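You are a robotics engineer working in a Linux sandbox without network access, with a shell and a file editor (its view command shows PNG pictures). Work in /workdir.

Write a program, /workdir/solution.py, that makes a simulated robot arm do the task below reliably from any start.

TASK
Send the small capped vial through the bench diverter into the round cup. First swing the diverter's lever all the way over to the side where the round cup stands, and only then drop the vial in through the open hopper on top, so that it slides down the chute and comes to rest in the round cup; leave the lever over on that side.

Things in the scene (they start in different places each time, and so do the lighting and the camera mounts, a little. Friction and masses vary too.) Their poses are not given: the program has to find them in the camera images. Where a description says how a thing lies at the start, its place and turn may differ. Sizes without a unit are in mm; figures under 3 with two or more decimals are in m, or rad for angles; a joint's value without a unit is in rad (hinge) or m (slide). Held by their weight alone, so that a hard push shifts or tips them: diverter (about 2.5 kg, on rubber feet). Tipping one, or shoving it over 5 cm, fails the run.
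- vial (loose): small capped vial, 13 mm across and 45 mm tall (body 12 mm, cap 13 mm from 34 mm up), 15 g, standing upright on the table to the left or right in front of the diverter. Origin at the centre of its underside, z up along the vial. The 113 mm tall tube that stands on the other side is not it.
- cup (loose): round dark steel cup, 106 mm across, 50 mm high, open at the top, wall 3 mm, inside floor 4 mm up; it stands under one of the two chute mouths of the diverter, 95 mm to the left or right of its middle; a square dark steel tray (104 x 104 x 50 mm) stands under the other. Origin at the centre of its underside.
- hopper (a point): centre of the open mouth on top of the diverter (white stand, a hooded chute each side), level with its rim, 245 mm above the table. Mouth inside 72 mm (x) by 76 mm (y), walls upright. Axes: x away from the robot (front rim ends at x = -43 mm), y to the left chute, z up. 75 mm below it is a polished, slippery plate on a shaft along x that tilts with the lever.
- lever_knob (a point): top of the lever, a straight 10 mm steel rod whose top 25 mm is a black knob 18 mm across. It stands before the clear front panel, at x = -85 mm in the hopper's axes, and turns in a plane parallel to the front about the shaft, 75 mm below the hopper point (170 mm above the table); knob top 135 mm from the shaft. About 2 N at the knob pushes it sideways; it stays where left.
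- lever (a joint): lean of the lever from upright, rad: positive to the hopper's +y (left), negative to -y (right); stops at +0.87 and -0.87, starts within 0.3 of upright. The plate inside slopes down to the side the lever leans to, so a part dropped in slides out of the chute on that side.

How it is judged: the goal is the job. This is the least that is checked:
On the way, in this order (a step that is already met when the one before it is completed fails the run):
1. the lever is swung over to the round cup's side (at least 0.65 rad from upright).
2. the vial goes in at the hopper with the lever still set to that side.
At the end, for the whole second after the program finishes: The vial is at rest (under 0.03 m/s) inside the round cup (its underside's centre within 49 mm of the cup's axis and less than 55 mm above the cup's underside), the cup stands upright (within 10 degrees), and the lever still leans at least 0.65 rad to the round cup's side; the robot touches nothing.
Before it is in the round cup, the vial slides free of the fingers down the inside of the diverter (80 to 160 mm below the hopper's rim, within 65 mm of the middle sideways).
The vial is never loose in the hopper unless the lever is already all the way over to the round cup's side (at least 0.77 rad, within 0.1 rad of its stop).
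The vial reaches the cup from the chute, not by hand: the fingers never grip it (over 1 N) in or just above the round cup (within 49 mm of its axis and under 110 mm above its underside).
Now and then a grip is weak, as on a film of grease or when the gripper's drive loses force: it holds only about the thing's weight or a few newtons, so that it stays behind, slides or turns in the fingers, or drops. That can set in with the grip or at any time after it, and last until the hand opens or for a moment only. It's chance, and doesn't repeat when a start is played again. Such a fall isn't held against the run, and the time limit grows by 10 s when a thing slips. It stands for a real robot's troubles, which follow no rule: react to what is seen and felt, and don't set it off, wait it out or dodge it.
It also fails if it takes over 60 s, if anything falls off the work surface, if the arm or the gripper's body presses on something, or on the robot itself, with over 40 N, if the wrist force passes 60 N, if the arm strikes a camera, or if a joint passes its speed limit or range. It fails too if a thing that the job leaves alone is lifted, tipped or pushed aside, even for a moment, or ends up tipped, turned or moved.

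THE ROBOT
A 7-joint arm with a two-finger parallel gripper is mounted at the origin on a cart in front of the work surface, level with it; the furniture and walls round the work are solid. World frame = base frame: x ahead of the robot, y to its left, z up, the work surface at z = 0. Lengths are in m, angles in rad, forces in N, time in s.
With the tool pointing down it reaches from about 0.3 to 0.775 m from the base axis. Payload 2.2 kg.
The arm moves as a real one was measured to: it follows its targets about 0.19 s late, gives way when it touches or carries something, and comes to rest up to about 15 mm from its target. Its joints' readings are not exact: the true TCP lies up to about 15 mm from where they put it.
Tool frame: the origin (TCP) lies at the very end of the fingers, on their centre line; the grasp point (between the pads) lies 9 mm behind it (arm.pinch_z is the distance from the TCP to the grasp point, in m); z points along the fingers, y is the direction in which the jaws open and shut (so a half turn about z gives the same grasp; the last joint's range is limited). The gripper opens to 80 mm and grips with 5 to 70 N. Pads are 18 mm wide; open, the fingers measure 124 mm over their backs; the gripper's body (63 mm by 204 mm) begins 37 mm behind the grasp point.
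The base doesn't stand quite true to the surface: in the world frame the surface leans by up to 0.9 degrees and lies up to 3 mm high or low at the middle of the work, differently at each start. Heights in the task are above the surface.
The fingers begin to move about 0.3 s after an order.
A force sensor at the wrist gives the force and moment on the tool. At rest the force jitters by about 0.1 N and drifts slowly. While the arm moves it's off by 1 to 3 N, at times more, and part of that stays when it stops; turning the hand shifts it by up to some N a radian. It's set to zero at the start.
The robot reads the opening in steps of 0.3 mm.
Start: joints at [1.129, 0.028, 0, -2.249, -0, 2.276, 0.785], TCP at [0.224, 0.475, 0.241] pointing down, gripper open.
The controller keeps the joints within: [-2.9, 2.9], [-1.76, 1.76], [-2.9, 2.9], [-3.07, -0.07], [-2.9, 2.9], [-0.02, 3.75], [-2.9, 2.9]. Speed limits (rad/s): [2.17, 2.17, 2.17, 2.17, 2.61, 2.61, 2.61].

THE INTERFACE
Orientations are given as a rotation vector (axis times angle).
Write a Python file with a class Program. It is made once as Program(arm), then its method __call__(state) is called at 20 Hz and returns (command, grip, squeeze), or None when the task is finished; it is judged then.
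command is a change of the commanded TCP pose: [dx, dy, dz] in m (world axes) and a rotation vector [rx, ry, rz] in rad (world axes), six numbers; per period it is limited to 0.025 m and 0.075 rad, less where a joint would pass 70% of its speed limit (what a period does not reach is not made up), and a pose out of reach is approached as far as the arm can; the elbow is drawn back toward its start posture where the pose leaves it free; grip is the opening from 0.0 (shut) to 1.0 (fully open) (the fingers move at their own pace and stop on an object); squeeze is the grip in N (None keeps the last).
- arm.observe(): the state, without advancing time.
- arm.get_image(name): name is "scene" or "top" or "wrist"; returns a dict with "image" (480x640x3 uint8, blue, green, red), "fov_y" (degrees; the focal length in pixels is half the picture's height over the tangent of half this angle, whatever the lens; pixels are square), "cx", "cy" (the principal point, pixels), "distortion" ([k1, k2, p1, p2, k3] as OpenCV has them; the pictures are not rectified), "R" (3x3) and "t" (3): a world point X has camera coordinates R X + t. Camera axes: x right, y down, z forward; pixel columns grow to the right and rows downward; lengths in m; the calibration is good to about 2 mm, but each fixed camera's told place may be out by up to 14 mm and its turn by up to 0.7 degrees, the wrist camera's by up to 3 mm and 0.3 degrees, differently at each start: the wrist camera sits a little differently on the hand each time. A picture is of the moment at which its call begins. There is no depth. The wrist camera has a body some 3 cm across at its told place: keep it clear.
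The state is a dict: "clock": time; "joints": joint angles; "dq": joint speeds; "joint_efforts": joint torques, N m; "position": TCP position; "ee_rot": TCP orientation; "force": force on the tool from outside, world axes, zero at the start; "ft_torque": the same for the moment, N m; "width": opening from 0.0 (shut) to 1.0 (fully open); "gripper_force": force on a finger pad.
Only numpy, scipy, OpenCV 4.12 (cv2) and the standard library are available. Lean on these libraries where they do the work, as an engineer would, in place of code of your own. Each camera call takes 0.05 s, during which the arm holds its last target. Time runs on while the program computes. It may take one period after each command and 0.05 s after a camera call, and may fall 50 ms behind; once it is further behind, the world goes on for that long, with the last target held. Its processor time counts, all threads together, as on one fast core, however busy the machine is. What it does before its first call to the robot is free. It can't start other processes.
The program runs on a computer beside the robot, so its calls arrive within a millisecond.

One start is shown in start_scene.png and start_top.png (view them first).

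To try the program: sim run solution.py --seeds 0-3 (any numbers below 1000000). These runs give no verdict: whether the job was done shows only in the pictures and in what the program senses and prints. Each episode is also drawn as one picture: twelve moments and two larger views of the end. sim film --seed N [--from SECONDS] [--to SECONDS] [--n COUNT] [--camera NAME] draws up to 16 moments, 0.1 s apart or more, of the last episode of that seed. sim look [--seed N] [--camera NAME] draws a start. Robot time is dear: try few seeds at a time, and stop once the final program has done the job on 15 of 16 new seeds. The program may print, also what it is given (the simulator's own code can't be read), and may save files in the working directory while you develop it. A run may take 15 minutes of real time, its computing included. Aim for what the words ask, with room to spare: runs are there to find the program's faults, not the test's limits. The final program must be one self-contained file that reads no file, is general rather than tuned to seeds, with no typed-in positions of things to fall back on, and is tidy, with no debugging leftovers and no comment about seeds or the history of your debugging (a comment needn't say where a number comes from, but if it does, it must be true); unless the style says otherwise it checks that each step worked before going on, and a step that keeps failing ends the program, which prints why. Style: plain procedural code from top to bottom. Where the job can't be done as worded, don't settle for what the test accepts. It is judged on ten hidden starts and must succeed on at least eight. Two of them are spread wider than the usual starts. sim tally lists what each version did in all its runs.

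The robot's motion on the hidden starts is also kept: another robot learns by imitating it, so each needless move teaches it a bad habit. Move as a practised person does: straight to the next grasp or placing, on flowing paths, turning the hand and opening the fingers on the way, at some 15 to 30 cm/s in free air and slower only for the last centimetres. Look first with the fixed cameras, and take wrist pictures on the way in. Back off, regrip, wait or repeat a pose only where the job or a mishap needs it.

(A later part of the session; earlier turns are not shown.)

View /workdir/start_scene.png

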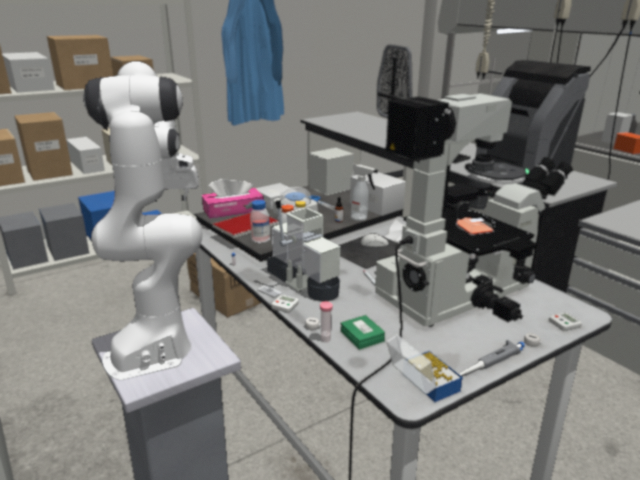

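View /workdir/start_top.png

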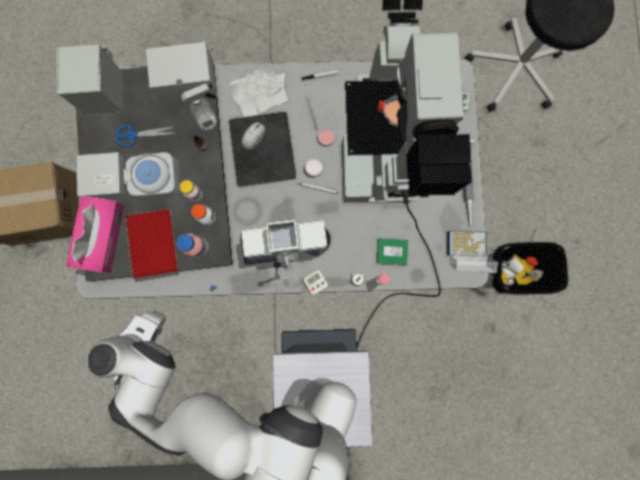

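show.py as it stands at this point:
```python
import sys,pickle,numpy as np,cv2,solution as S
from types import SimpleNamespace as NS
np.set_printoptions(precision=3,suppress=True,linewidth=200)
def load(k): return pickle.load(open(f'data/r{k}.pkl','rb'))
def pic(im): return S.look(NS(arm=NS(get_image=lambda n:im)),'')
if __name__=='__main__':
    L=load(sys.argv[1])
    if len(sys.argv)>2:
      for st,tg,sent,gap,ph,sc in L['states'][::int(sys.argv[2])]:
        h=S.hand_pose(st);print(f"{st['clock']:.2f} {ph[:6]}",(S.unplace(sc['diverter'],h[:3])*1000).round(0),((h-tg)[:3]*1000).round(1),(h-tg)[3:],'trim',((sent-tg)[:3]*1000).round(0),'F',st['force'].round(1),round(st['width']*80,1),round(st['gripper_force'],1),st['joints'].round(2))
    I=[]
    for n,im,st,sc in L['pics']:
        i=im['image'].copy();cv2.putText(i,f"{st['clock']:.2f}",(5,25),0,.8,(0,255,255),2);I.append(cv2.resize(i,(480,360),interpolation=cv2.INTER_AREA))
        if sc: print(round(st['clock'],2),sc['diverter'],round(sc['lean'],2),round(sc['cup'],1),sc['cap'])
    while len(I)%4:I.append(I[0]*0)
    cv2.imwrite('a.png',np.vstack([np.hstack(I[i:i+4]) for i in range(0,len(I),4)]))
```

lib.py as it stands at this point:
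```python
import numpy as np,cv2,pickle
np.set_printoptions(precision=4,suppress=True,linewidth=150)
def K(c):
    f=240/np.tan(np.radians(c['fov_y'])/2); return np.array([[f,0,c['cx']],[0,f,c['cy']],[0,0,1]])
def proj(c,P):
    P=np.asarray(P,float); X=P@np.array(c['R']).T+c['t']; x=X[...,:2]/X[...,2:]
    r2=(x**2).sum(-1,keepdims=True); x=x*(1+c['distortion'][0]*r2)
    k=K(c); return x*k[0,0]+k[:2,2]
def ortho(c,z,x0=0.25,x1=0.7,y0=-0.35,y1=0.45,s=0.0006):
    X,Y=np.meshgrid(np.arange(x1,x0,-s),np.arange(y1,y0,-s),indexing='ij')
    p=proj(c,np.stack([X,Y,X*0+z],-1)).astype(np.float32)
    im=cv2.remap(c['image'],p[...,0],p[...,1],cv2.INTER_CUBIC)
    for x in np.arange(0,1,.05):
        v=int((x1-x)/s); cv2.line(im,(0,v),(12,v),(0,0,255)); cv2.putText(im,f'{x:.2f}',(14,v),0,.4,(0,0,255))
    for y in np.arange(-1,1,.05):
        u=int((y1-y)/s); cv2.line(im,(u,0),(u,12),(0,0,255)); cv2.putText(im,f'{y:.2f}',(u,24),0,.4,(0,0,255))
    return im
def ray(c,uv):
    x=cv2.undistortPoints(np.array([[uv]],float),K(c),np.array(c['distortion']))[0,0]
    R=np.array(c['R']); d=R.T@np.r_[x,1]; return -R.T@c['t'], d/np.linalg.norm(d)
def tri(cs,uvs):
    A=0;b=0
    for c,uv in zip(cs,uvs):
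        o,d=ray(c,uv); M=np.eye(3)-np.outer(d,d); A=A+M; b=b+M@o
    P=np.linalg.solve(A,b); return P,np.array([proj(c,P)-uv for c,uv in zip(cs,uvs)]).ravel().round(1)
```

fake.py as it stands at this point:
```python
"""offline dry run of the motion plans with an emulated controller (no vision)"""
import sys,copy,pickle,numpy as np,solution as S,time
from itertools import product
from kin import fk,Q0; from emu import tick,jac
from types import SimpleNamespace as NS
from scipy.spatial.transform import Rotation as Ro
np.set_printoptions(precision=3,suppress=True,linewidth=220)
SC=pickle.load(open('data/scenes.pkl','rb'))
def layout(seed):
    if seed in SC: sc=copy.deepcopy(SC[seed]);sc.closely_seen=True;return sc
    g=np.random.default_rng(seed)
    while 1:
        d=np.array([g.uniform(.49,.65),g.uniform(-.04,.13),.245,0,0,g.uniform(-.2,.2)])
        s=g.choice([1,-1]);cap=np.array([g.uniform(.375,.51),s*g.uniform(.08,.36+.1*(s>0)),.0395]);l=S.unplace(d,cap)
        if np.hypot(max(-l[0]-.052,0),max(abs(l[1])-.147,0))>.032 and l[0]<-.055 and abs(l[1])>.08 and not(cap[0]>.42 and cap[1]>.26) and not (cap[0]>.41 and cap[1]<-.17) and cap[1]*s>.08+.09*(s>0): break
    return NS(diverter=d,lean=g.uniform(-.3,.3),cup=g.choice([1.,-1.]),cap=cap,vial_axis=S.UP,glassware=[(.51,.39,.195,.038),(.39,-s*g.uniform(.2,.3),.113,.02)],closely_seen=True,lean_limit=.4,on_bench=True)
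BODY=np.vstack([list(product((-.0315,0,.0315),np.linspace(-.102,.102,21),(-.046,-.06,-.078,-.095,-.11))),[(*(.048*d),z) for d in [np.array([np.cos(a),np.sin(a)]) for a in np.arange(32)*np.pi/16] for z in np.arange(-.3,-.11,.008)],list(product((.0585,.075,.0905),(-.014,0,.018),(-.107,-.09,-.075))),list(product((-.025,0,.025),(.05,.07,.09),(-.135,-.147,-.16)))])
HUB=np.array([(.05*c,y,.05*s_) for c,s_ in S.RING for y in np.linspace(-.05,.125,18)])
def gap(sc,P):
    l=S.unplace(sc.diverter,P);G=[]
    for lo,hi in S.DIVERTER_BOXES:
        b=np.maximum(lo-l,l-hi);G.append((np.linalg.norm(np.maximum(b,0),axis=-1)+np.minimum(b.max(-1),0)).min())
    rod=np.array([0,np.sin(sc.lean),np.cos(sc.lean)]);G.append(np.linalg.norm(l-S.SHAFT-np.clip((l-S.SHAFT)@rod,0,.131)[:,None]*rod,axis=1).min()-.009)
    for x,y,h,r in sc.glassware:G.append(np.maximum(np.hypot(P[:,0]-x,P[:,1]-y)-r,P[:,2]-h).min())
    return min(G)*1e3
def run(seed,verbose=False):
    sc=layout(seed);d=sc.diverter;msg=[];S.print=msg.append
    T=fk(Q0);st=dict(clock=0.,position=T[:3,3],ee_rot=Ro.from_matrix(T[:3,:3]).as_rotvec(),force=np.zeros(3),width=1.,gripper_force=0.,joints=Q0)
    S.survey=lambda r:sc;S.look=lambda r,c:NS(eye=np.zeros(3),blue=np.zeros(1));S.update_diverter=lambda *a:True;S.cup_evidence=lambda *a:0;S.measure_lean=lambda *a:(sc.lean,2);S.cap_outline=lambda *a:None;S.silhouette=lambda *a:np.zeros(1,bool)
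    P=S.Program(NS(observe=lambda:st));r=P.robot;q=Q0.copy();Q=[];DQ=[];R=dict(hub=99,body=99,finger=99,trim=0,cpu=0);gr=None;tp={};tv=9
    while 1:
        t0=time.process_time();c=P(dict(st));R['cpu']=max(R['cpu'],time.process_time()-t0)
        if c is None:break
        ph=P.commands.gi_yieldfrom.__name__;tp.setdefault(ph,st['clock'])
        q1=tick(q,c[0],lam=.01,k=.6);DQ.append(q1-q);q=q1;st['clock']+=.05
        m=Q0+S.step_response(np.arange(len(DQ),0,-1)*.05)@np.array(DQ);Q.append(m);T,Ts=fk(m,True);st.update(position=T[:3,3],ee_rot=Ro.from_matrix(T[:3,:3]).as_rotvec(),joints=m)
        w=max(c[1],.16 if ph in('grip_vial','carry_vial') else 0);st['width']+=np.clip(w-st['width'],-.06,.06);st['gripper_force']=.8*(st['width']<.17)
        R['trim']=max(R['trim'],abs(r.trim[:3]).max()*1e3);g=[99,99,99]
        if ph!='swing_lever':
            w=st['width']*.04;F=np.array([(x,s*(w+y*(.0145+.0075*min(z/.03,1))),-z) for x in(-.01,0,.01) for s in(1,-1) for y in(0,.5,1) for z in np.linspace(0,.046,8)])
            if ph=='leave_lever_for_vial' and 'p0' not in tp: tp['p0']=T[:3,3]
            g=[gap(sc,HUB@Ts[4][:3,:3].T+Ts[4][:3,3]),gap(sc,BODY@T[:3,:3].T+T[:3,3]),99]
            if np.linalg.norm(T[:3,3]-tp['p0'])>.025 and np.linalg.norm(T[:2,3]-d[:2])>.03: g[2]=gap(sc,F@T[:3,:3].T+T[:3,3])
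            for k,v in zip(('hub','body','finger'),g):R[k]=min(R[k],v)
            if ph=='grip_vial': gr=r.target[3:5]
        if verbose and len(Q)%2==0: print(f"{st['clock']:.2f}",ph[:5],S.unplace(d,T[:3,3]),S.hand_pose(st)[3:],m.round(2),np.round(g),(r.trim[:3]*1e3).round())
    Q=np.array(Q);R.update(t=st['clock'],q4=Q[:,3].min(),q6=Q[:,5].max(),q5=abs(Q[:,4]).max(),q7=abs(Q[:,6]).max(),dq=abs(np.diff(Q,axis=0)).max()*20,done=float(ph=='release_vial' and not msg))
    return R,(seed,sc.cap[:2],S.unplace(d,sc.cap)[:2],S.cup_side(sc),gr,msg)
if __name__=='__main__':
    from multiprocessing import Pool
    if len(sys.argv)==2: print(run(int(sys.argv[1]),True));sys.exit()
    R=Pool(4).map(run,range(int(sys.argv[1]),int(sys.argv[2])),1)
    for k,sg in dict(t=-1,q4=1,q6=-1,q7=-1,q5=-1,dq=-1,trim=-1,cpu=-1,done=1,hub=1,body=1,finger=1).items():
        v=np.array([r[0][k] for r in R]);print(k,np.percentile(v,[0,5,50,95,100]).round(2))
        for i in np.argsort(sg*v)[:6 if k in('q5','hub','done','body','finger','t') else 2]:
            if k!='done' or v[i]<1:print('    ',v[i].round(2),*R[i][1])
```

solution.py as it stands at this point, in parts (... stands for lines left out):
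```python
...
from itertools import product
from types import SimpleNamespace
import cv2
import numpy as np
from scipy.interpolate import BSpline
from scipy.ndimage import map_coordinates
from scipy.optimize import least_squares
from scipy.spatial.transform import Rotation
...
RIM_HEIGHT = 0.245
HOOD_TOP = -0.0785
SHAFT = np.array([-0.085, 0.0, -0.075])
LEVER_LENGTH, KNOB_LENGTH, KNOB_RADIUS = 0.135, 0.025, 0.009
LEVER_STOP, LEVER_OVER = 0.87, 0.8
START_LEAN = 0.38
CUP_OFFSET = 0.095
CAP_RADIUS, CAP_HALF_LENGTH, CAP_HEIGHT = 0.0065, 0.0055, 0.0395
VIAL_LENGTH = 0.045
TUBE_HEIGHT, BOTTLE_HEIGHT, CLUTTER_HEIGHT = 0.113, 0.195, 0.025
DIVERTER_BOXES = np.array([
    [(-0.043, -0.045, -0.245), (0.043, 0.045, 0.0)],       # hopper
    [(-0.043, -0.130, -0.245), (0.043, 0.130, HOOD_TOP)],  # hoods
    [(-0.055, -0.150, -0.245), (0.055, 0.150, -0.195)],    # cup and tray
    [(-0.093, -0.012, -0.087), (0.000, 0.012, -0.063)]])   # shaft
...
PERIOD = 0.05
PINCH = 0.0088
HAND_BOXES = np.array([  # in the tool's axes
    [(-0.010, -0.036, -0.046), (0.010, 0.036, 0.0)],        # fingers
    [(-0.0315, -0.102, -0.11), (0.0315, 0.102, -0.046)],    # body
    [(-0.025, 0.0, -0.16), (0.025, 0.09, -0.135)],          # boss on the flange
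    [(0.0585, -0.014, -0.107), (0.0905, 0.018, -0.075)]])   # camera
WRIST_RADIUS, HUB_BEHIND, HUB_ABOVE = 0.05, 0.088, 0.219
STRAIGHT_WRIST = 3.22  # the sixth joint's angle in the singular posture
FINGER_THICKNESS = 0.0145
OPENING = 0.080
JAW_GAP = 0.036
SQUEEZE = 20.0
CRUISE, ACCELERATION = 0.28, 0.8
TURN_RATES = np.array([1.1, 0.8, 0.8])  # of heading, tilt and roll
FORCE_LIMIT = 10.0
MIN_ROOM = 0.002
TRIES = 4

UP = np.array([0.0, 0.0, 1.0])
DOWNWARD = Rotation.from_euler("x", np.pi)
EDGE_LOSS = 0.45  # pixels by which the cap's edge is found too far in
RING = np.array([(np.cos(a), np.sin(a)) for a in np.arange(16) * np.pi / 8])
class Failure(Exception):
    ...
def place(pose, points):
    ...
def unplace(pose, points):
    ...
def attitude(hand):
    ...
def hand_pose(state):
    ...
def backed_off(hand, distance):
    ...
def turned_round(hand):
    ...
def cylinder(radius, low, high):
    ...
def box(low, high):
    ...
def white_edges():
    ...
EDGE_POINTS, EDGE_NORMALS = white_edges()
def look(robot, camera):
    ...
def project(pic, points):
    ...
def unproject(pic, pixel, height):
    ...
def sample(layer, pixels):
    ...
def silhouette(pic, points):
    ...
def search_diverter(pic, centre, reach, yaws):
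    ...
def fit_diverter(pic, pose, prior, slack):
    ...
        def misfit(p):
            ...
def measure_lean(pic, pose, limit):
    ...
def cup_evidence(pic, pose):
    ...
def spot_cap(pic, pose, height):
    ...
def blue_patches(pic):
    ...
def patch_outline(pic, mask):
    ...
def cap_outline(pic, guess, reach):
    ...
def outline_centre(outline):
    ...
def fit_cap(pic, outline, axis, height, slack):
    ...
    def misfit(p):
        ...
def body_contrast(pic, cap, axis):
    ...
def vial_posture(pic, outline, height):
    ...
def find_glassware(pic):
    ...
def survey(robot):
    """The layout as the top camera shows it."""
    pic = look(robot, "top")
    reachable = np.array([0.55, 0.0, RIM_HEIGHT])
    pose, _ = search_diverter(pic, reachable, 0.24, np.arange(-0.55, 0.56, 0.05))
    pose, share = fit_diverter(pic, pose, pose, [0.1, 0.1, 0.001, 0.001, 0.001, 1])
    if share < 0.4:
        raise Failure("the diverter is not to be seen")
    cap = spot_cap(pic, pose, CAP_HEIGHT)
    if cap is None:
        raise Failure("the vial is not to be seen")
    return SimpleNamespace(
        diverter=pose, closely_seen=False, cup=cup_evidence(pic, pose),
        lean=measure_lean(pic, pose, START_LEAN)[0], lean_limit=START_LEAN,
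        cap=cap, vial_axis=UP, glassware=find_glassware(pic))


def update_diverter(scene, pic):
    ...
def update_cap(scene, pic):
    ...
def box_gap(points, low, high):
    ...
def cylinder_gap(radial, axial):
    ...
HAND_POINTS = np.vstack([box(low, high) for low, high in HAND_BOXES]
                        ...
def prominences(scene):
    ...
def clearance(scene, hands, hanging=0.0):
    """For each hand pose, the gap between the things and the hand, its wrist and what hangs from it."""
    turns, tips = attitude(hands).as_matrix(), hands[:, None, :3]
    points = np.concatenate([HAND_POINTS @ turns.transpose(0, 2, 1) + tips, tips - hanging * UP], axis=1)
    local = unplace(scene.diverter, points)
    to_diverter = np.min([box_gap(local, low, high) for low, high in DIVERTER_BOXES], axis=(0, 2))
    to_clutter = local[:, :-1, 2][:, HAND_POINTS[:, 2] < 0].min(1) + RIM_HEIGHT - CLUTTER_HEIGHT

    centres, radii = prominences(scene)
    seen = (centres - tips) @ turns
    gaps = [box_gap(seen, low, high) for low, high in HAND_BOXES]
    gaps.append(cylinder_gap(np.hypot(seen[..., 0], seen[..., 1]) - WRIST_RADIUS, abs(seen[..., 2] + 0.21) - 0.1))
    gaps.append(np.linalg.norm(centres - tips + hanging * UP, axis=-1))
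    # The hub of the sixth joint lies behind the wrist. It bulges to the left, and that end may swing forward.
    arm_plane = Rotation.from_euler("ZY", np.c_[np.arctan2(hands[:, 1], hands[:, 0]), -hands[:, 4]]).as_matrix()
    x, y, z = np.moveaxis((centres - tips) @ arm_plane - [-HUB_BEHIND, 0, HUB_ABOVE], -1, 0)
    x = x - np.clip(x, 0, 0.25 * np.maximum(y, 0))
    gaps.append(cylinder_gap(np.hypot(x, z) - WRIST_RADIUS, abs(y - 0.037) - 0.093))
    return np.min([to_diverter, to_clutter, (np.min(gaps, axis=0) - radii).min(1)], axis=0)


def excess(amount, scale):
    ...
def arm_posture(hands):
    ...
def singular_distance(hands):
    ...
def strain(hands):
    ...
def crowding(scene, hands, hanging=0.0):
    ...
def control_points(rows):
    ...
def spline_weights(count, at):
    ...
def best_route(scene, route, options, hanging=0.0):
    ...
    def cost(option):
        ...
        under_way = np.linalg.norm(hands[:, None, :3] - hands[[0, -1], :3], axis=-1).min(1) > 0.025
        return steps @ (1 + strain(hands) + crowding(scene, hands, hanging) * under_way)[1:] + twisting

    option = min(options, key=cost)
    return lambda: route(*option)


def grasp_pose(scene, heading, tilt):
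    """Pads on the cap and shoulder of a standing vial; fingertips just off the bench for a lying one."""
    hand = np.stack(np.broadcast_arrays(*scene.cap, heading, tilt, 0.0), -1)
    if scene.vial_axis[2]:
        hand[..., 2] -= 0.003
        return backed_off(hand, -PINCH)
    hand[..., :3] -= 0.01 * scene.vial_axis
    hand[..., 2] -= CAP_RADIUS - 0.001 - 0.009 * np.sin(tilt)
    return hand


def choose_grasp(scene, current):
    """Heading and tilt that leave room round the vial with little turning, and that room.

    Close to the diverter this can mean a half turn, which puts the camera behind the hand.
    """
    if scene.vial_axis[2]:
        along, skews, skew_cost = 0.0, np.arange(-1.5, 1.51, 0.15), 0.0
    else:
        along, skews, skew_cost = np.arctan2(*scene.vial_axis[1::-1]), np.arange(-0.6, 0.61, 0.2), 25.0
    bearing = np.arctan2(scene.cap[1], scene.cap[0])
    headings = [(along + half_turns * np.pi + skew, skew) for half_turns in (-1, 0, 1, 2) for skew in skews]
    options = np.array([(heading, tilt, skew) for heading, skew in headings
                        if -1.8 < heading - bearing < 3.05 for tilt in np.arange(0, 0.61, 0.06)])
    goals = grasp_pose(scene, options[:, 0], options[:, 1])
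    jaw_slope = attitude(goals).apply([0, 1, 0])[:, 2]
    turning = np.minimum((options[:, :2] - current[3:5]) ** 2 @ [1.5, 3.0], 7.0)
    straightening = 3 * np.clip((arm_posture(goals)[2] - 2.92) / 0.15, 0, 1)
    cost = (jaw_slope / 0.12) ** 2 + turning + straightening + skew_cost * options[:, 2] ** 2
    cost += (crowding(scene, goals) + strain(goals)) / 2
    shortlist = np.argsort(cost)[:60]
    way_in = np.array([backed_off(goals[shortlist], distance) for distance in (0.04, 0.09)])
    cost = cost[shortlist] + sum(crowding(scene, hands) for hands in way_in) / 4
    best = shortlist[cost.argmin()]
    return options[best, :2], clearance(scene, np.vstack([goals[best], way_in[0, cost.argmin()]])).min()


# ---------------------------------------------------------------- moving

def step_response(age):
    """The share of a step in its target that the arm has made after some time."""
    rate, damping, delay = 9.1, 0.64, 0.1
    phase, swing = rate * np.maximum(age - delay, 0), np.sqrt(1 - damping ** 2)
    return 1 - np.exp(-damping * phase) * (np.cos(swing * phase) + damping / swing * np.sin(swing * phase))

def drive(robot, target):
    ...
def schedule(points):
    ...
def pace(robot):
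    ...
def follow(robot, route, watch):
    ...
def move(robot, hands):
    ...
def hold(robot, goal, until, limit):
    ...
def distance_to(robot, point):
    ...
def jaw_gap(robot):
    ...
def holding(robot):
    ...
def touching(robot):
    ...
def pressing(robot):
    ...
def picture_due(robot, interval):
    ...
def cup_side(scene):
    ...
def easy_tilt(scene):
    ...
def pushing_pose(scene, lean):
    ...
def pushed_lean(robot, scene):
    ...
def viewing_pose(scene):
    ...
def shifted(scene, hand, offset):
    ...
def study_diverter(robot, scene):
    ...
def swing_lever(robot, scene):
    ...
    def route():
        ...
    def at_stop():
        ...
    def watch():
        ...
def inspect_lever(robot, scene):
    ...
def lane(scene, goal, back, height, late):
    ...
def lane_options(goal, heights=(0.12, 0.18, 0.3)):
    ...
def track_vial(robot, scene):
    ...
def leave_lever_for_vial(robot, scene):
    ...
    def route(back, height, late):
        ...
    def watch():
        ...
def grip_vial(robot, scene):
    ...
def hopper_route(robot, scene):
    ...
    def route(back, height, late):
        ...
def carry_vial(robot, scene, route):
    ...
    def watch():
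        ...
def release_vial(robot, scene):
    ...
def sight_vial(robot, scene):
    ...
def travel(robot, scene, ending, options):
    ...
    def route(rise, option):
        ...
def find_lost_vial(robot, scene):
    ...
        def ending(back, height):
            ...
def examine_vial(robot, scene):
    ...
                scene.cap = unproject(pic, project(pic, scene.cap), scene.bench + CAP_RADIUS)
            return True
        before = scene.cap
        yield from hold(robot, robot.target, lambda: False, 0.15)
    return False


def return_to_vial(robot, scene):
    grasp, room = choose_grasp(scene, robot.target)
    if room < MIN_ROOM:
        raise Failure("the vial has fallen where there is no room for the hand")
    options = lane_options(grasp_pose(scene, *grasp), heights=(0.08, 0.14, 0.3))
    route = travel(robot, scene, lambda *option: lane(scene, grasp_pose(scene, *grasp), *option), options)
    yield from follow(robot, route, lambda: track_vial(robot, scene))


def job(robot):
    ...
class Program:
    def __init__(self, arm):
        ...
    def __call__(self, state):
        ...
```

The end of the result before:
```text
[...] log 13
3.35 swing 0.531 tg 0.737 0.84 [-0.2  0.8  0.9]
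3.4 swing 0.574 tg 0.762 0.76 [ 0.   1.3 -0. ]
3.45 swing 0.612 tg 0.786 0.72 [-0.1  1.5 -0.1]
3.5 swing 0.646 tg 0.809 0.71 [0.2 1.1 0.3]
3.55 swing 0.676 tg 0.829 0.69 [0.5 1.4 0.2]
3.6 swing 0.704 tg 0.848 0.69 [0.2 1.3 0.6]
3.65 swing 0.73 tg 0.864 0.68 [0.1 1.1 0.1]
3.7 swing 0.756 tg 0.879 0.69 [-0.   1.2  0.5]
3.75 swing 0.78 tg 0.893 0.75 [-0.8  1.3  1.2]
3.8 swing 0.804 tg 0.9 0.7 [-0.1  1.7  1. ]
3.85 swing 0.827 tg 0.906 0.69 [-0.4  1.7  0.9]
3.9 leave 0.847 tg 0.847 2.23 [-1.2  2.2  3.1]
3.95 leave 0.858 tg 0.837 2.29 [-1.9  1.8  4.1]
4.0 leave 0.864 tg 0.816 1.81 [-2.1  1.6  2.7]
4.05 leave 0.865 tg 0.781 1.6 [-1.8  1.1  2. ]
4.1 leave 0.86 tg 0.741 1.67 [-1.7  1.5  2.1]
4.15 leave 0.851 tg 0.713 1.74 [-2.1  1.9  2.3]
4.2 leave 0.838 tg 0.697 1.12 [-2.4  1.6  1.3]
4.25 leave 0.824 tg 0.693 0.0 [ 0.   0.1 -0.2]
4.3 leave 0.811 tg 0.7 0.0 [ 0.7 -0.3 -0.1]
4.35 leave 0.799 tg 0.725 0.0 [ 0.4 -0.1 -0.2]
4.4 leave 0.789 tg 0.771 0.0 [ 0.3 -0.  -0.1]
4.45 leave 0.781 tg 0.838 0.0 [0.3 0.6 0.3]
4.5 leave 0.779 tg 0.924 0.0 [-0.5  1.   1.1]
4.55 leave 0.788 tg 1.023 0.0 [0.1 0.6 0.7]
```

```bash
cd /workdir && python3 - <<'E'
s=open('solution.py').read()
s=s.replace("cap=cap, vial_axis=UP, glassware=","cap=cap, vial_axis=UP, bench=pose[2] - RIM_HEIGHT, glassware=")
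s=s.replace('''def return_to_vial(robot, scene):
''','''def return_to_vial(robot, scene):
    """Bring the fingers round a vial that has been found again."""
''')
open('solution.py','w').write(s)
E
grep -n "bench=" solution.py; sed -n 972,1020p solution.py; OMP_NUM_THREADS=1 OPENBLAS_NUM_THREADS=1 python3 fake.py 100 220 | grep -v '^    '; sim run solution.py --seeds 300-303
```

```text
361:        cap=cap, vial_axis=UP, bench=pose[2] - RIM_HEIGHT, glassware=find_glassware(pic))
    yield from follow(robot, route, lambda: track_vial(robot, scene))


def job(robot):
    scene = survey(robot)

    for _ in range(TRIES):
        if (yield from swing_lever(robot, scene)) or (yield from inspect_lever(robot, scene)):
            break
    else:
        raise Failure("the lever does not go over to its stop")
    scene.lean = cup_side(scene) * LEVER_STOP

    yield from leave_lever_for_vial(robot, scene)
    scene.bench = scene.cap[2] - CAP_HEIGHT
    for tries_left in reversed(range(TRIES)):
        route = yield from grip_vial(robot, scene)
        if (yield from carry_vial(robot, scene, route)):
            break
        if not tries_left:
            raise Failure("the vial keeps slipping from the fingers")
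        print("The vial slipped from the fingers.")
        if not (yield from find_lost_vial(robot, scene)):
            raise Failure("the vial is not on the bench; if it fell into the hopper, the lever was set for the cup")
        yield from return_to_vial(robot, scene)

    yield from release_vial(robot, scene)


class Program:
    def __init__(self, arm):
        state = arm.observe()
        hand = hand_pose(state)
        self.robot = SimpleNamespace(arm=arm, state=state, target=hand, sent=hand, trim=np.zeros(6), steps=[],
                                     gap=OPENING, last_picture=-np.inf)
        self.commands = job(self.robot)

    def __call__(self, state):
        self.robot.state = state
        try:
            return next(self.commands, None)
        except Failure as reason:
            print(f"Stopped: {reason}.")
            return None
t [ 9.55 10.1  10.93 12.02 13.8 ]
q4 [-2.93 -2.9  -2.75 -2.63 -2.56]
q6 [2.7  2.76 2.88 3.55 3.66]
q7 [0.88 0.98 1.24 1.92 2.55]
q5 [0.09 0.13 0.22 0.34 0.39]
dq [0.64 0.68 0.87 1.3  1.35]
trim [0.37 0.41 0.57 0.85 1.11]
cpu [0.08 0.08 0.09 0.17 0.24]
done [1. 1. 1. 1. 1.]
hub [23.43 32.23 95.19 99.   99.  ]
body [ 4.59 12.55 30.26 35.52 37.92]
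finger [ 6.21 16.02 18.58 21.24 21.79]
seed 300: ran (13.2 s, 0.05 s of it while the program computed)
  peaks (forces smoothed over 0.04 s; joint_speed as a share of its limit): {'wrist_N': 3.68, 'joint_speed': 0.35}
seed 301: ran (12.88 s, 0.18 s of it while the program computed)
  peaks (forces smoothed over 0.04 s; joint_speed as a share of its limit): {'wrist_N': 6.63, 'joint_speed': 0.39}
seed 302: ran (13.02 s, 0.07 s of it while the program computed)
  peaks (forces smoothed over 0.04 s; joint_speed as a share of its limit): {'wrist_N': 5.29, 'joint_speed': 0.52}
seed 303: ran (5.53 s, 0.12 s of it while the program computed)
  peaks (forces smoothed over 0.04 s; joint_speed as a share of its limit): {'wrist_N': 5.55, 'joint_speed': 0.3}
  printed:
    Stopped: there is no room for the hand round the vial.
seed 300 drawn, picture: /workdir/pics/film_35_300.png
seed 301 drawn, picture: /workdir/pics/film_35_301.png
seed 302 drawn, picture: /workdir/pics/film_35_302.png
seed 303 drawn, picture: /workdir/pics/film_35_303.png
4 run
```

View /workdir/pics/film_35_303.png

```bash
cd /workdir && sim look --seed 303 --camera top; ls -t pics | head -3
```

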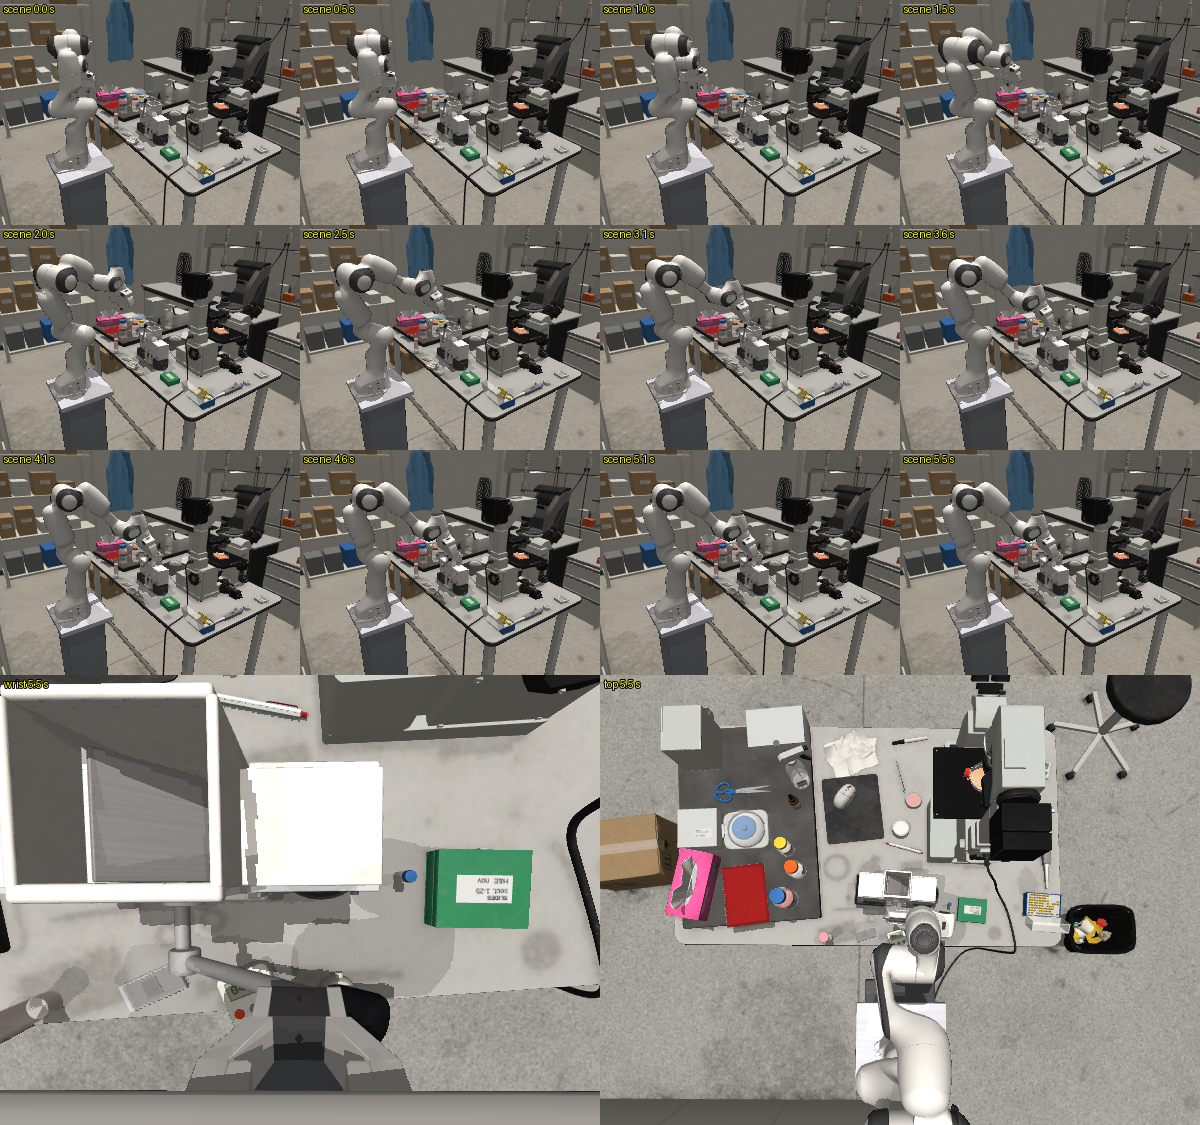

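```text
picture: /workdir/pics/look_157.png
look_157.png
film_35_303.png
film_35_302.png
```

```bash
cd /workdir && cp pics/look_157.png tops/303.png && python3 - <<'E'
from show import *
from lib import tri
from scipy.optimize import least_squares
# height of the green box: centroid of its white label in several wrist views
for k in (12,13,16,17):
  L=load(k);C=[];U=[]
  for n,im,st,sc in L['pics']:
    if n!='wrist':continue
    I=im['image'].astype(int);g=((I[...,1]-I[...,2])>.35*I[...,1])&(I[...,1]>I[...,0]+8);g=g.astype('uint8')
    cs,h=cv2.findContours(g,cv2.RETR_CCOMP,cv2.CHAIN_APPROX_NONE)
    if h is None: continue
    holes=[c for c,x in zip(cs,h[0]) if x[3]>=0 and cv2.contourArea(c)>600]
    if len(holes)==1:
        m=cv2.moments(holes[0]);C.append(im);U.append((m['m10']/m['m00'],m['m01']/m['m00']))
  if len(C)>2: P,r=tri(C,np.array(U));print(k,len(C),P,abs(r).max(),'div z',sc['diverter'][2]-.245, 'cap',sc['cap'][2]-.0395)
Sc=pickle.load(open('data/scenes.pkl','rb'));d=pickle.load(open('data/start0.pkl','rb'));c=dict(d['top']);c['image']=cv2.imread('tops/303.png');print(c['image'].shape)
sc=Sc[303]=S.survey(NS(arm=NS(get_image=lambda n:c)));print(sc,S.unplace(sc.diverter,sc.cap));pickle.dump(Sc,open('data/scenes.pkl','wb'))
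E
```

```text
12 10 [ 0.4849 -0.2638  0.0391] 4.9 div z 0.003742608097918987 cap 0.00461863995703541
13 8 [ 0.4859 -0.2673  0.0248] 21.4 div z -0.0006817743354948502 cap 7.851358536065806e-05
16 3 [ 0.4851 -0.2558  0.0492] 1.1 div z 0.004214697578339088 cap 0.0020047956106617262
17 25 [ 0.4848 -0.2597  0.0461] 11.2 div z 0.0020939994616960556 cap -0.021812543511030284
(480, 640, 3)
namespace(diverter=array([ 0.5517,  0.0263,  0.2449,  0.0001,  0.0001, -0.0788]), closely_seen=False, cup=-0.6006984710693359, lean=np.float64(-0.30999999999999994), lean_limit=0.38, cap=array([ 0.5049, -0.1585,  0.0394]), vial_axis=array([0., 0., 1.]), bench=np.float64(-0.00012270728707242107), glassware=[(np.float64(0.5215163444208094), np.float64(0.40986828860719116), np.float64(0.19500000000000006), 0.038), (np.float64(0.8617628849150097), np.float64(0.5892328757246328), np.float64(0.19500000000000006), 0.038), (np.float64(0.38907582529772505), np.float64(0.27298198913331273), np.float64(0.11299999999999999), 0.02), (np.float64(0.6301616995802467), np.float64(0.3905734445971083), np.float64(0.11299999999999999), 0.02), (np.float64(0.8590018239718369), np.float64(-0.02985311918924806), np.float64(0.11299999999999999), 0.02)]) [-0.032  -0.188  -0.2055]
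```

```bash
cd /workdir && cp solution.py old3.py && python3 - <<'E'
s=open('solution.py').read()
s=s.replace('''    arm_plane = Rotation.from_euler("ZY", np.c_[np.arctan2(hands[:, 1], hands[:, 0]), -hands[:, 4]]).as_matrix()
    x, y, z = np.moveaxis((centres - tips) @ arm_plane - [-HUB_BEHIND, 0, HUB_ABOVE], -1, 0)
''','''    bearing = np.arctan2(hands[:, 1], hands[:, 0])
    arm_plane = Rotation.from_euler("ZXY", np.c_[bearing, hands[:, 5], -hands[:, 4]]).as_matrix()
    x, y, z = np.moveaxis((centres - tips) @ arm_plane - [-HUB_BEHIND, 0, HUB_ABOVE], -1, 0)
''')
s=s.replace("def grasp_pose(scene, heading, tilt):","def grasp_pose(scene, heading, tilt, roll):").replace("heading, tilt, 0.0), -1)","heading, tilt, roll), -1)").replace("0.009 * np.sin(tilt)\n","0.009 * np.hypot(tilt, roll)\n")
a=s.index('def choose_grasp(');b=s.index('# ---------------------------------------------------------------- moving')
s=s[:a]+'''def choose_grasp(scene, current):
    """Heading, tilt and roll that leave room round the vial with little turning, and that room.

    Close to the diverter this can mean a half turn, which puts the camera behind the hand.
    """
    if scene.vial_axis[2]:
        along, skews, skew_cost = 0.0, np.arange(-1.5, 1.51, 0.15), 0.0
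    else:
        along, skews, skew_cost = np.arctan2(*scene.vial_axis[1::-1]), np.arange(-0.6, 0.61, 0.2), 25.0
    bearing = np.arctan2(scene.cap[1], scene.cap[0])
    headings = [(along + half_turns * np.pi + skew, skew) for half_turns in (-1, 0, 1, 2) for skew in skews]
    outward = -np.sign(unplace(scene.diverter, scene.cap)[1])
    leans = [*product(np.arange(0, 0.61, 0.06), [0]), *product((0, 0.08, 0.16), outward * np.array(ROLLS))]
    options = np.array([(heading, *lean, skew) for heading, skew in headings for lean in leans
                        if -1.8 < heading - bearing < 3.05])
    goals = grasp_pose(scene, *options[:, :3].T)
    jaw_slope = attitude(goals).apply([0, 1, 0])[:, 2]
    turning = np.minimum((options[:, :3] - current[3:]) ** 2 @ [1.5, 3.0, 0], 7.0) + 6 * abs(options[:, 2])
    straightening = 3 * np.clip((arm_posture(goals)[2] - 2.92) / 0.15, 0, 1)
    cost = (jaw_slope / 0.12) ** 2 + turning + straightening + skew_cost * options[:, 3] ** 2
    cost += (crowding(scene, goals) + strain(goals)) / 2
    shortlist = np.argsort(cost)[:60]
    way_in = np.array([backed_off(goals[shortlist], distance) for distance in (0.04, 0.09)])
    cost = cost[shortlist] + sum(crowding(scene, hands) for hands in way_in) / 4
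    best = shortlist[cost.argmin()]
    return options[best, :3], clearance(scene, np.vstack([goals[best], way_in[0, cost.argmin()]])).min()


'''+s[b:]
s=s.replace("MIN_ROOM =","ROLLS = (0.1, 0.2, 0.3)\nMIN_ROOM =")
open('solution.py','w').write(s)
f=open('fake.py').read()
f=f.replace("gr=r.target[3:5]","gr=r.target[3:6]").replace("    return min(G)*1e3","    if sc.cap[1]<0:\n        for lo,hi in(((.45,-.31,0),(.525,-.22,.04)),((.645,-.35,0),(.9,-.07,.3))):G.append(S.box_gap(P,np.array(lo),np.array(hi)).min() if S.box_gap(sc.cap*[1,1,0],np.array(lo),np.array(hi))>.035 else 1)\n    return min(G)*1e3")
f=f.replace("    for k,sg in dict","    if len(sys.argv)>3:\n        for r,i in R:\n            if i[4] is None or abs(i[4][2])>.01 or abs(i[4][0])>1.2 or i[4][1]>.2: print(*i,{k:round(float(v),2) for k,v in r.items() if k in('hub','body','finger','t','q5','q7','dq','trim')})\n    for k,sg in dict")
open('fake.py','w').write(f)
E
export OMP_NUM_THREADS=1 OPENBLAS_NUM_THREADS=1; python3 fake.py 303 | tail -1; python3 fake.py 100 220 v
```

```text
({'hub': 99, 'body': np.float64(33.40287257581965), 'finger': 99, 'trim': np.float64(0.39060003552213096), 'cpu': 0.07857962400000007, 't': 4.149999999999993, 'q4': np.float64(-2.669295665183181), 'q6': np.float64(2.693393208788197), 'q5': np.float64(0.1833438414998655), 'q7': np.float64(1.0893210618737366), 'dq': np.float64(0.5926427634219866), 'done': 0.0}, (303, array([ 0.505, -0.159]), array([-0.032, -0.188]), -1, None, ['Stopped: there is no room for the hand round the vial.']))
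100 [0.533 0.278] [-0.084  0.154] 1 [ 2.242  0.    -0.2  ] [] {'hub': 12.97, 'body': 18.46, 'finger': 12.03, 'trim': 0.38, 't': 12.9, 'q5': 0.3, 'q7': 2.04, 'dq': 1.48}
103 [0.388 0.254] [-0.112  0.17 ] 1 [-1.05  0.   -0.2 ] [] {'hub': 31.55, 'body': 23.73, 'finger': 17.16, 'trim': 0.46, 't': 12.35, 'q5': 0.71, 'q7': 3.05, 'dq': 1.62}
110 [ 0.442 -0.112] [-0.094 -0.212] -1 [-0.   0.3  0. ] [] {'hub': 32.24, 'body': 23.89, 'finger': 17.42, 'trim': 0.96, 't': 10.8, 'q5': 0.39, 'q7': 1.24, 'dq': 1.09}
115 [0.415 0.225] [-0.126  0.114] 1 [0.45 0.42 0.  ] [] {'hub': 99.0, 'body': 15.58, 'finger': 19.23, 'trim': 0.42, 't': 11.35, 'q5': 0.2, 'q7': 1.09, 'dq': 1.31}
116 [0.462 0.233] [-0.126  0.132] -1 [ 0.45  0.08 -0.1 ] [] {'hub': 91.33, 'body': 20.78, 'finger': 19.72, 'trim': 0.53, 't': 10.1, 'q5': 0.32, 'q7': 1.1, 'dq': 0.7}
120 [ 0.435 -0.132] [-0.144 -0.132] -1 [-0.3   0.36  0.  ] [] {'hub': 91.84, 'body': 24.02, 'finger': 19.42, 'trim': 0.79, 't': 10.95, 'q5': 0.26, 'q7': 1.0, 'dq': 1.31}
123 [0.441 0.274] [-0.112  0.146] -1 [ 0.15  0.08 -0.1 ] [] {'hub': 62.03, 'body': 16.17, 'finger': 17.64, 'trim': 0.66, 't': 10.2, 'q5': 0.33, 'q7': 1.5, 'dq': 0.75}
124 [0.496 0.232] [-0.086  0.138] 1 [3.142 0.42  0.   ] [] {'hub': 94.83, 'body': 4.59, 'finger': 17.25, 'trim': 0.81, 't': 13.0, 'q5': 0.32, 'q7': 2.3, 'dq': 1.17}
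125 [0.458 0.133] [-0.14  0.1 ] 1 [0.15 0.42 0.  ] [] {'hub': 99.0, 'body': 31.41, 'finger': 20.79, 'trim': 0.41, 't': 10.95, 'q5': 0.19, 'q7': 1.13, 'dq': 1.3}
129 [0.43  0.221] [-0.118  0.11 ] -1 [-0.75  0.08 -0.3 ] [] {'hub': 66.59, 'body': 12.42, 'finger': 17.99, 'trim': 7.02, 't': 11.7, 'q5': 0.89, 'q7': 2.83, 'dq': 1.89}
133 [0.493 0.223] [-0.054  0.21 ] -1 [-0.45  0.08 -0.1 ] [] {'hub': 61.32, 'body': 21.07, 'finger': 18.53, 'trim': 0.54, 't': 11.0, 'q5': 0.38, 'q7': 1.99, 'dq': 1.26}
134 [ 0.45  -0.156] [-0.148 -0.244] -1 [0.3 0.  0.1] [] {'hub': 29.39, 'body': 22.61, 'finger': 18.46, 'trim': 0.47, 't': 10.45, 'q5': 0.51, 'q7': 1.09, 'dq': 1.34}
136 [0.43  0.271] [-0.114  0.188] 1 [-0.15  0.08 -0.1 ] [] {'hub': 39.35, 'body': 23.72, 'finger': 17.81, 'trim': 0.72, 't': 10.3, 'q5': 0.4, 'q7': 1.85, 'dq': 0.98}
149 [ 0.461 -0.081] [-0.108 -0.152] 1 [-0.   0.   0.1] [] {'hub': 29.64, 'body': 17.76, 'finger': 18.95, 'trim': 0.51, 't': 10.45, 'q5': 0.47, 'q7': 1.07, 'dq': 0.9}
150 [ 0.458 -0.146] [-0.076 -0.256] -1 [0.15 0.   0.1 ] [] {'hub': -0.62, 'body': 23.56, 'finger': 16.22, 'trim': 0.82, 't': 10.35, 'q5': 0.54, 'q7': 1.22, 'dq': 1.4}
154 [ 0.429 -0.137] [-0.108 -0.248] -1 [-0.   0.   0.1] [] {'hub': 18.67, 'body': 23.9, 'finger': 15.78, 'trim': 0.69, 't': 10.7, 'q5': 0.57, 'q7': 1.28, 'dq': 1.22}
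155 [0.437 0.282] [-0.124  0.172] 1 [-0.    0.08 -0.1 ] [] {'hub': 43.51, 'body': 26.95, 'finger': 18.15, 'trim': 0.64, 't': 10.55, 'q5': 0.39, 'q7': 1.7, 'dq': 0.99}
156 [ 0.408 -0.155] [-0.118 -0.16 ] -1 [-0.3  0.3  0. ] [] {'hub': 63.46, 'body': 26.47, 'finger': 18.32, 'trim': 1.11, 't': 11.0, 'q5': 0.34, 'q7': 1.17, 'dq': 1.15}
159 [ 0.396 -0.173] [-0.134 -0.184] -1 [-0.3   0.24  0.  ] [] {'hub': 43.71, 'body': 33.66, 'finger': 18.63, 'trim': 0.92, 't': 10.65, 'q5': 0.36, 'q7': 1.07, 'dq': 1.12}
172 [0.431 0.458] [-0.158  0.384] -1 [ 0.45  0.16 -0.1 ] [] {'hub': 89.97, 'body': 17.94, 'finger': 17.76, 'trim': 0.52, 't': 11.65, 'q5': 0.33, 'q7': 1.43, 'dq': 0.94}
174 [0.423 0.236] [-0.078  0.19 ] -1 [-0.3  0.  -0.1] [] {'hub': 63.76, 'body': 21.09, 'finger': 17.5, 'trim': 0.72, 't': 10.5, 'q5': 0.36, 'q7': 1.92, 'dq': 1.0}
176 [0.432 0.192] [-0.13   0.098] 1 [0.45 0.42 0.  ] [] {'hub': 99.0, 'body': 21.75, 'finger': 19.76, 'trim': 0.42, 't': 10.95, 'q5': 0.18, 'q7': 1.03, 'dq': 1.31}
179 [0.496 0.229] [-0.09   0.106] -1 [ 2.692  0.08  -0.2  ] [] {'hub': 48.17, 'body': 12.28, 'finger': 12.63, 'trim': 0.46, 't': 12.35, 'q5': 0.36, 'q7': 2.1, 'dq': 1.14}
181 [0.45  0.253] [-0.144  0.126] 1 [-0.    0.08 -0.1 ] [] {'hub': 63.52, 'body': 15.91, 'finger': 19.3, 'trim': 0.52, 't': 10.25, 'q5': 0.36, 'q7': 1.62, 'dq': 0.91}
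188 [ 0.45  -0.083] [-0.128 -0.082] -1 [-0.15  0.42  0.  ] [] {'hub': 99.0, 'body': 27.03, 'finger': 19.4, 'trim': 0.71, 't': 11.2, 'q5': 0.22, 'q7': 1.01, 'dq': 1.35}
192 [0.433 0.211] [-0.116  0.114] 1 [-0.9   0.16 -0.3 ] [] {'hub': 21.68, 'body': 16.45, 'finger': 18.63, 'trim': 1.46, 't': 12.35, 'q5': 1.07, 'q7': 3.12, 'dq': 1.9}
205 [0.48  0.199] [-0.106  0.18 ] 1 [-0.3   0.08 -0.2 ] [] {'hub': 43.67, 'body': 26.48, 'finger': 20.01, 'trim': 0.46, 't': 10.8, 'q5': 0.61, 'q7': 2.04, 'dq': 1.42}
210 [ 0.456 -0.122] [-0.096 -0.132] -1 [-0.3   0.48  0.  ] [] {'hub': 68.88, 'body': 7.67, 'finger': 18.77, 'trim': 0.96, 't': 11.3, 'q5': 0.26, 'q7': 1.04, 'dq': 1.32}
212 [ 0.51  -0.153] [-0.06  -0.166] -1 [-1.942  0.42   0.   ] [] {'hub': 40.86, 'body': 7.2, 'finger': 6.21, 'trim': 0.64, 't': 13.8, 'q5': 0.19, 'q7': 2.55, 'dq': 1.11}
213 [0.48  0.195] [-0.12  0.12] 1 [0.3  0.48 0.  ] [] {'hub': 99.0, 'body': 18.57, 'finger': 20.29, 'trim': 0.4, 't': 11.55, 'q5': 0.19, 'q7': 1.12, 'dq': 1.24}
218 [0.461 0.245] [-0.096  0.168] -1 [-0.    0.08 -0.1 ] [] {'hub': 87.04, 'body': 19.99, 'finger': 18.56, 'trim': 0.61, 't': 10.25, 'q5': 0.35, 'q7': 1.59, 'dq': 0.79}
219 [0.412 0.231] [-0.112  0.162] 1 [0.45 0.42 0.  ] [] {'hub': 99.0, 'body': 23.9, 'finger': 19.37, 'trim': 0.48, 't': 11.3, 'q5': 0.21, 'q7': 0.98, 'dq': 1.31}
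t [ 9.55 10.1  10.9  12.35 13.8 ]
     13.8 212 [ 0.51  -0.153] [-0.06  -0.166] -1 [-1.942  0.42   0.   ] []
     13.0 124 [0.496 0.232] [-0.086  0.138] 1 [3.142 0.42  0.   ] []
     12.9 100 [0.533 0.278] [-0.084  0.154] 1 [ 2.242  0.    -0.2  ] []
     12.55 183 [ 0.408 -0.275] [-0.184 -0.416] 1 [-0.15  0.06  0.  ] []
     12.45 180 [ 0.4   -0.265] [-0.172 -0.392] 1 [-0.15  0.    0.  ] []
     12.35 179 [0.496 0.229] [-0.09   0.106] -1 [ 2.692  0.08  -0.2  ] []
q4 [-2.93 -2.9  -2.74 -2.63 -2.55]
     -2.93 210 [ 0.456 -0.122] [-0.096 -0.132] -1 [-0.3   0.48  0.  ] []
     -2.92 175 [0.368 0.402] [-0.198  0.322] -1 [-0.75  0.    0.  ] []
q6 [2.7  2.76 2.87 3.54 3.66]
     3.66 210 [ 0.456 -0.122] [-0.096 -0.132] -1 [-0.3   0.48  0.  ] []
     3.59 188 [ 0.45  -0.083] [-0.128 -0.082] -1 [-0.15  0.42  0.  ] []
q7 [0.88 0.98 1.25 2.14 3.12]
     3.12 192 [0.433 0.211] [-0.116  0.114] 1 [-0.9   0.16 -0.3 ] []
     3.05 103 [0.388 0.254] [-0.112  0.17 ] 1 [-1.05  0.   -0.2 ] []
q5 [0.09 0.13 0.24 0.51 1.07]
     1.07 192 [0.433 0.211] [-0.116  0.114] 1 [-0.9   0.16 -0.3 ] []
     0.89 129 [0.43  0.221] [-0.118  0.11 ] -1 [-0.75  0.08 -0.3 ] []
     0.71 103 [0.388 0.254] [-0.112  0.17 ] 1 [-1.05  0.   -0.2 ] []
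     0.61 205 [0.48  0.199] [-0.106  0.18 ] 1 [-0.3   0.08 -0.2 ] []
     0.57 154 [ 0.429 -0.137] [-0.108 -0.248] -1 [-0.   0.   0.1] []
     0.54 150 [ 0.458 -0.146] [-0.076 -0.256] -1 [0.15 0.   0.1 ] []
dq [0.64 0.68 0.87 1.35 1.9 ]
     1.9 192 [0.433 0.211] [-0.116  0.114] 1 [-0.9   0.16 -0.3 ] []
     1.89 129 [0.43  0.221] [-0.118  0.11 ] -1 [-0.75  0.08 -0.3 ] []
trim [0.37 0.41 0.57 0.86 7.02]
     7.02 129 [0.43  0.221] [-0.118  0.11 ] -1 [-0.75  0.08 -0.3 ] []
     1.46 192 [0.433 0.211] [-0.116  0.114] 1 [-0.9   0.16 -0.3 ] []
cpu [0.12 0.12 0.14 0.26 0.29]
     0.29 219 [0.412 0.231] [-0.112  0.162] 1 [0.45 0.42 0.  ] []
     0.29 125 [0.458 0.133] [-0.14  0.1 ] 1 [0.15 0.42 0.  ] []
done [1. 1. 1. 1. 1.]
hub [-0.62 29.35 90.76 99.   99.  ]
     -0.62 150 [ 0.458 -0.146] [-0.076 -0.256] -1 [0.15 0.   0.1 ] []
     12.97 100 [0.533 0.278] [-0.084  0.154] 1 [ 2.242  0.    -0.2  ] []
     18.67 154 [ 0.429 -0.137] [-0.108 -0.248] -1 [-0.   0.   0.1] []
     21.68 192 [0.433 0.211] [-0.116  0.114] 1 [-0.9   0.16 -0.3 ] []
     28.52 182 [ 0.405 -0.128] [-0.11  -0.268] -1 [-0.  0.  0.] []
     28.56 194 [ 0.411 -0.192] [-0.122 -0.176] 1 [-0.  0.  0.] []
body [ 4.59 15.9  29.8  34.64 37.81]
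     4.59 124 [0.496 0.232] [-0.086  0.138] 1 [3.142 0.42  0.   ] []
     7.2 212 [ 0.51  -0.153] [-0.06  -0.166] -1 [-1.942  0.42   0.   ] []
     7.67 210 [ 0.456 -0.122] [-0.096 -0.132] -1 [-0.3   0.48  0.  ] []
     12.28 179 [0.496 0.229] [-0.09   0.106] -1 [ 2.692  0.08  -0.2  ] []
     12.42 129 [0.43  0.221] [-0.118  0.11 ] -1 [-0.75  0.08 -0.3 ] []
     15.58 115 [0.415 0.225] [-0.126  0.114] 1 [0.45 0.42 0.  ] []
finger [ 6.21 15.77 18.54 21.16 21.79]
     6.21 212 [ 0.51  -0.153] [-0.06  -0.166] -1 [-1.942  0.42   0.   ] []
     12.03 100 [0.533 0.278] [-0.084  0.154] 1 [ 2.242  0.    -0.2  ] []
     12.63 179 [0.496 0.229] [-0.09   0.106] -1 [ 2.692  0.08  -0.2  ] []
     15.18 127 [ 0.431 -0.173] [-0.156 -0.142] -1 [0.15 0.   0.  ] []
     15.53 147 [ 0.374 -0.213] [-0.142 -0.342] -1 [-0.  0.  0.] []
     15.56 187 [ 0.403 -0.254] [-0.116 -0.388] -1 [-0.15  0.    0.  ] []
```

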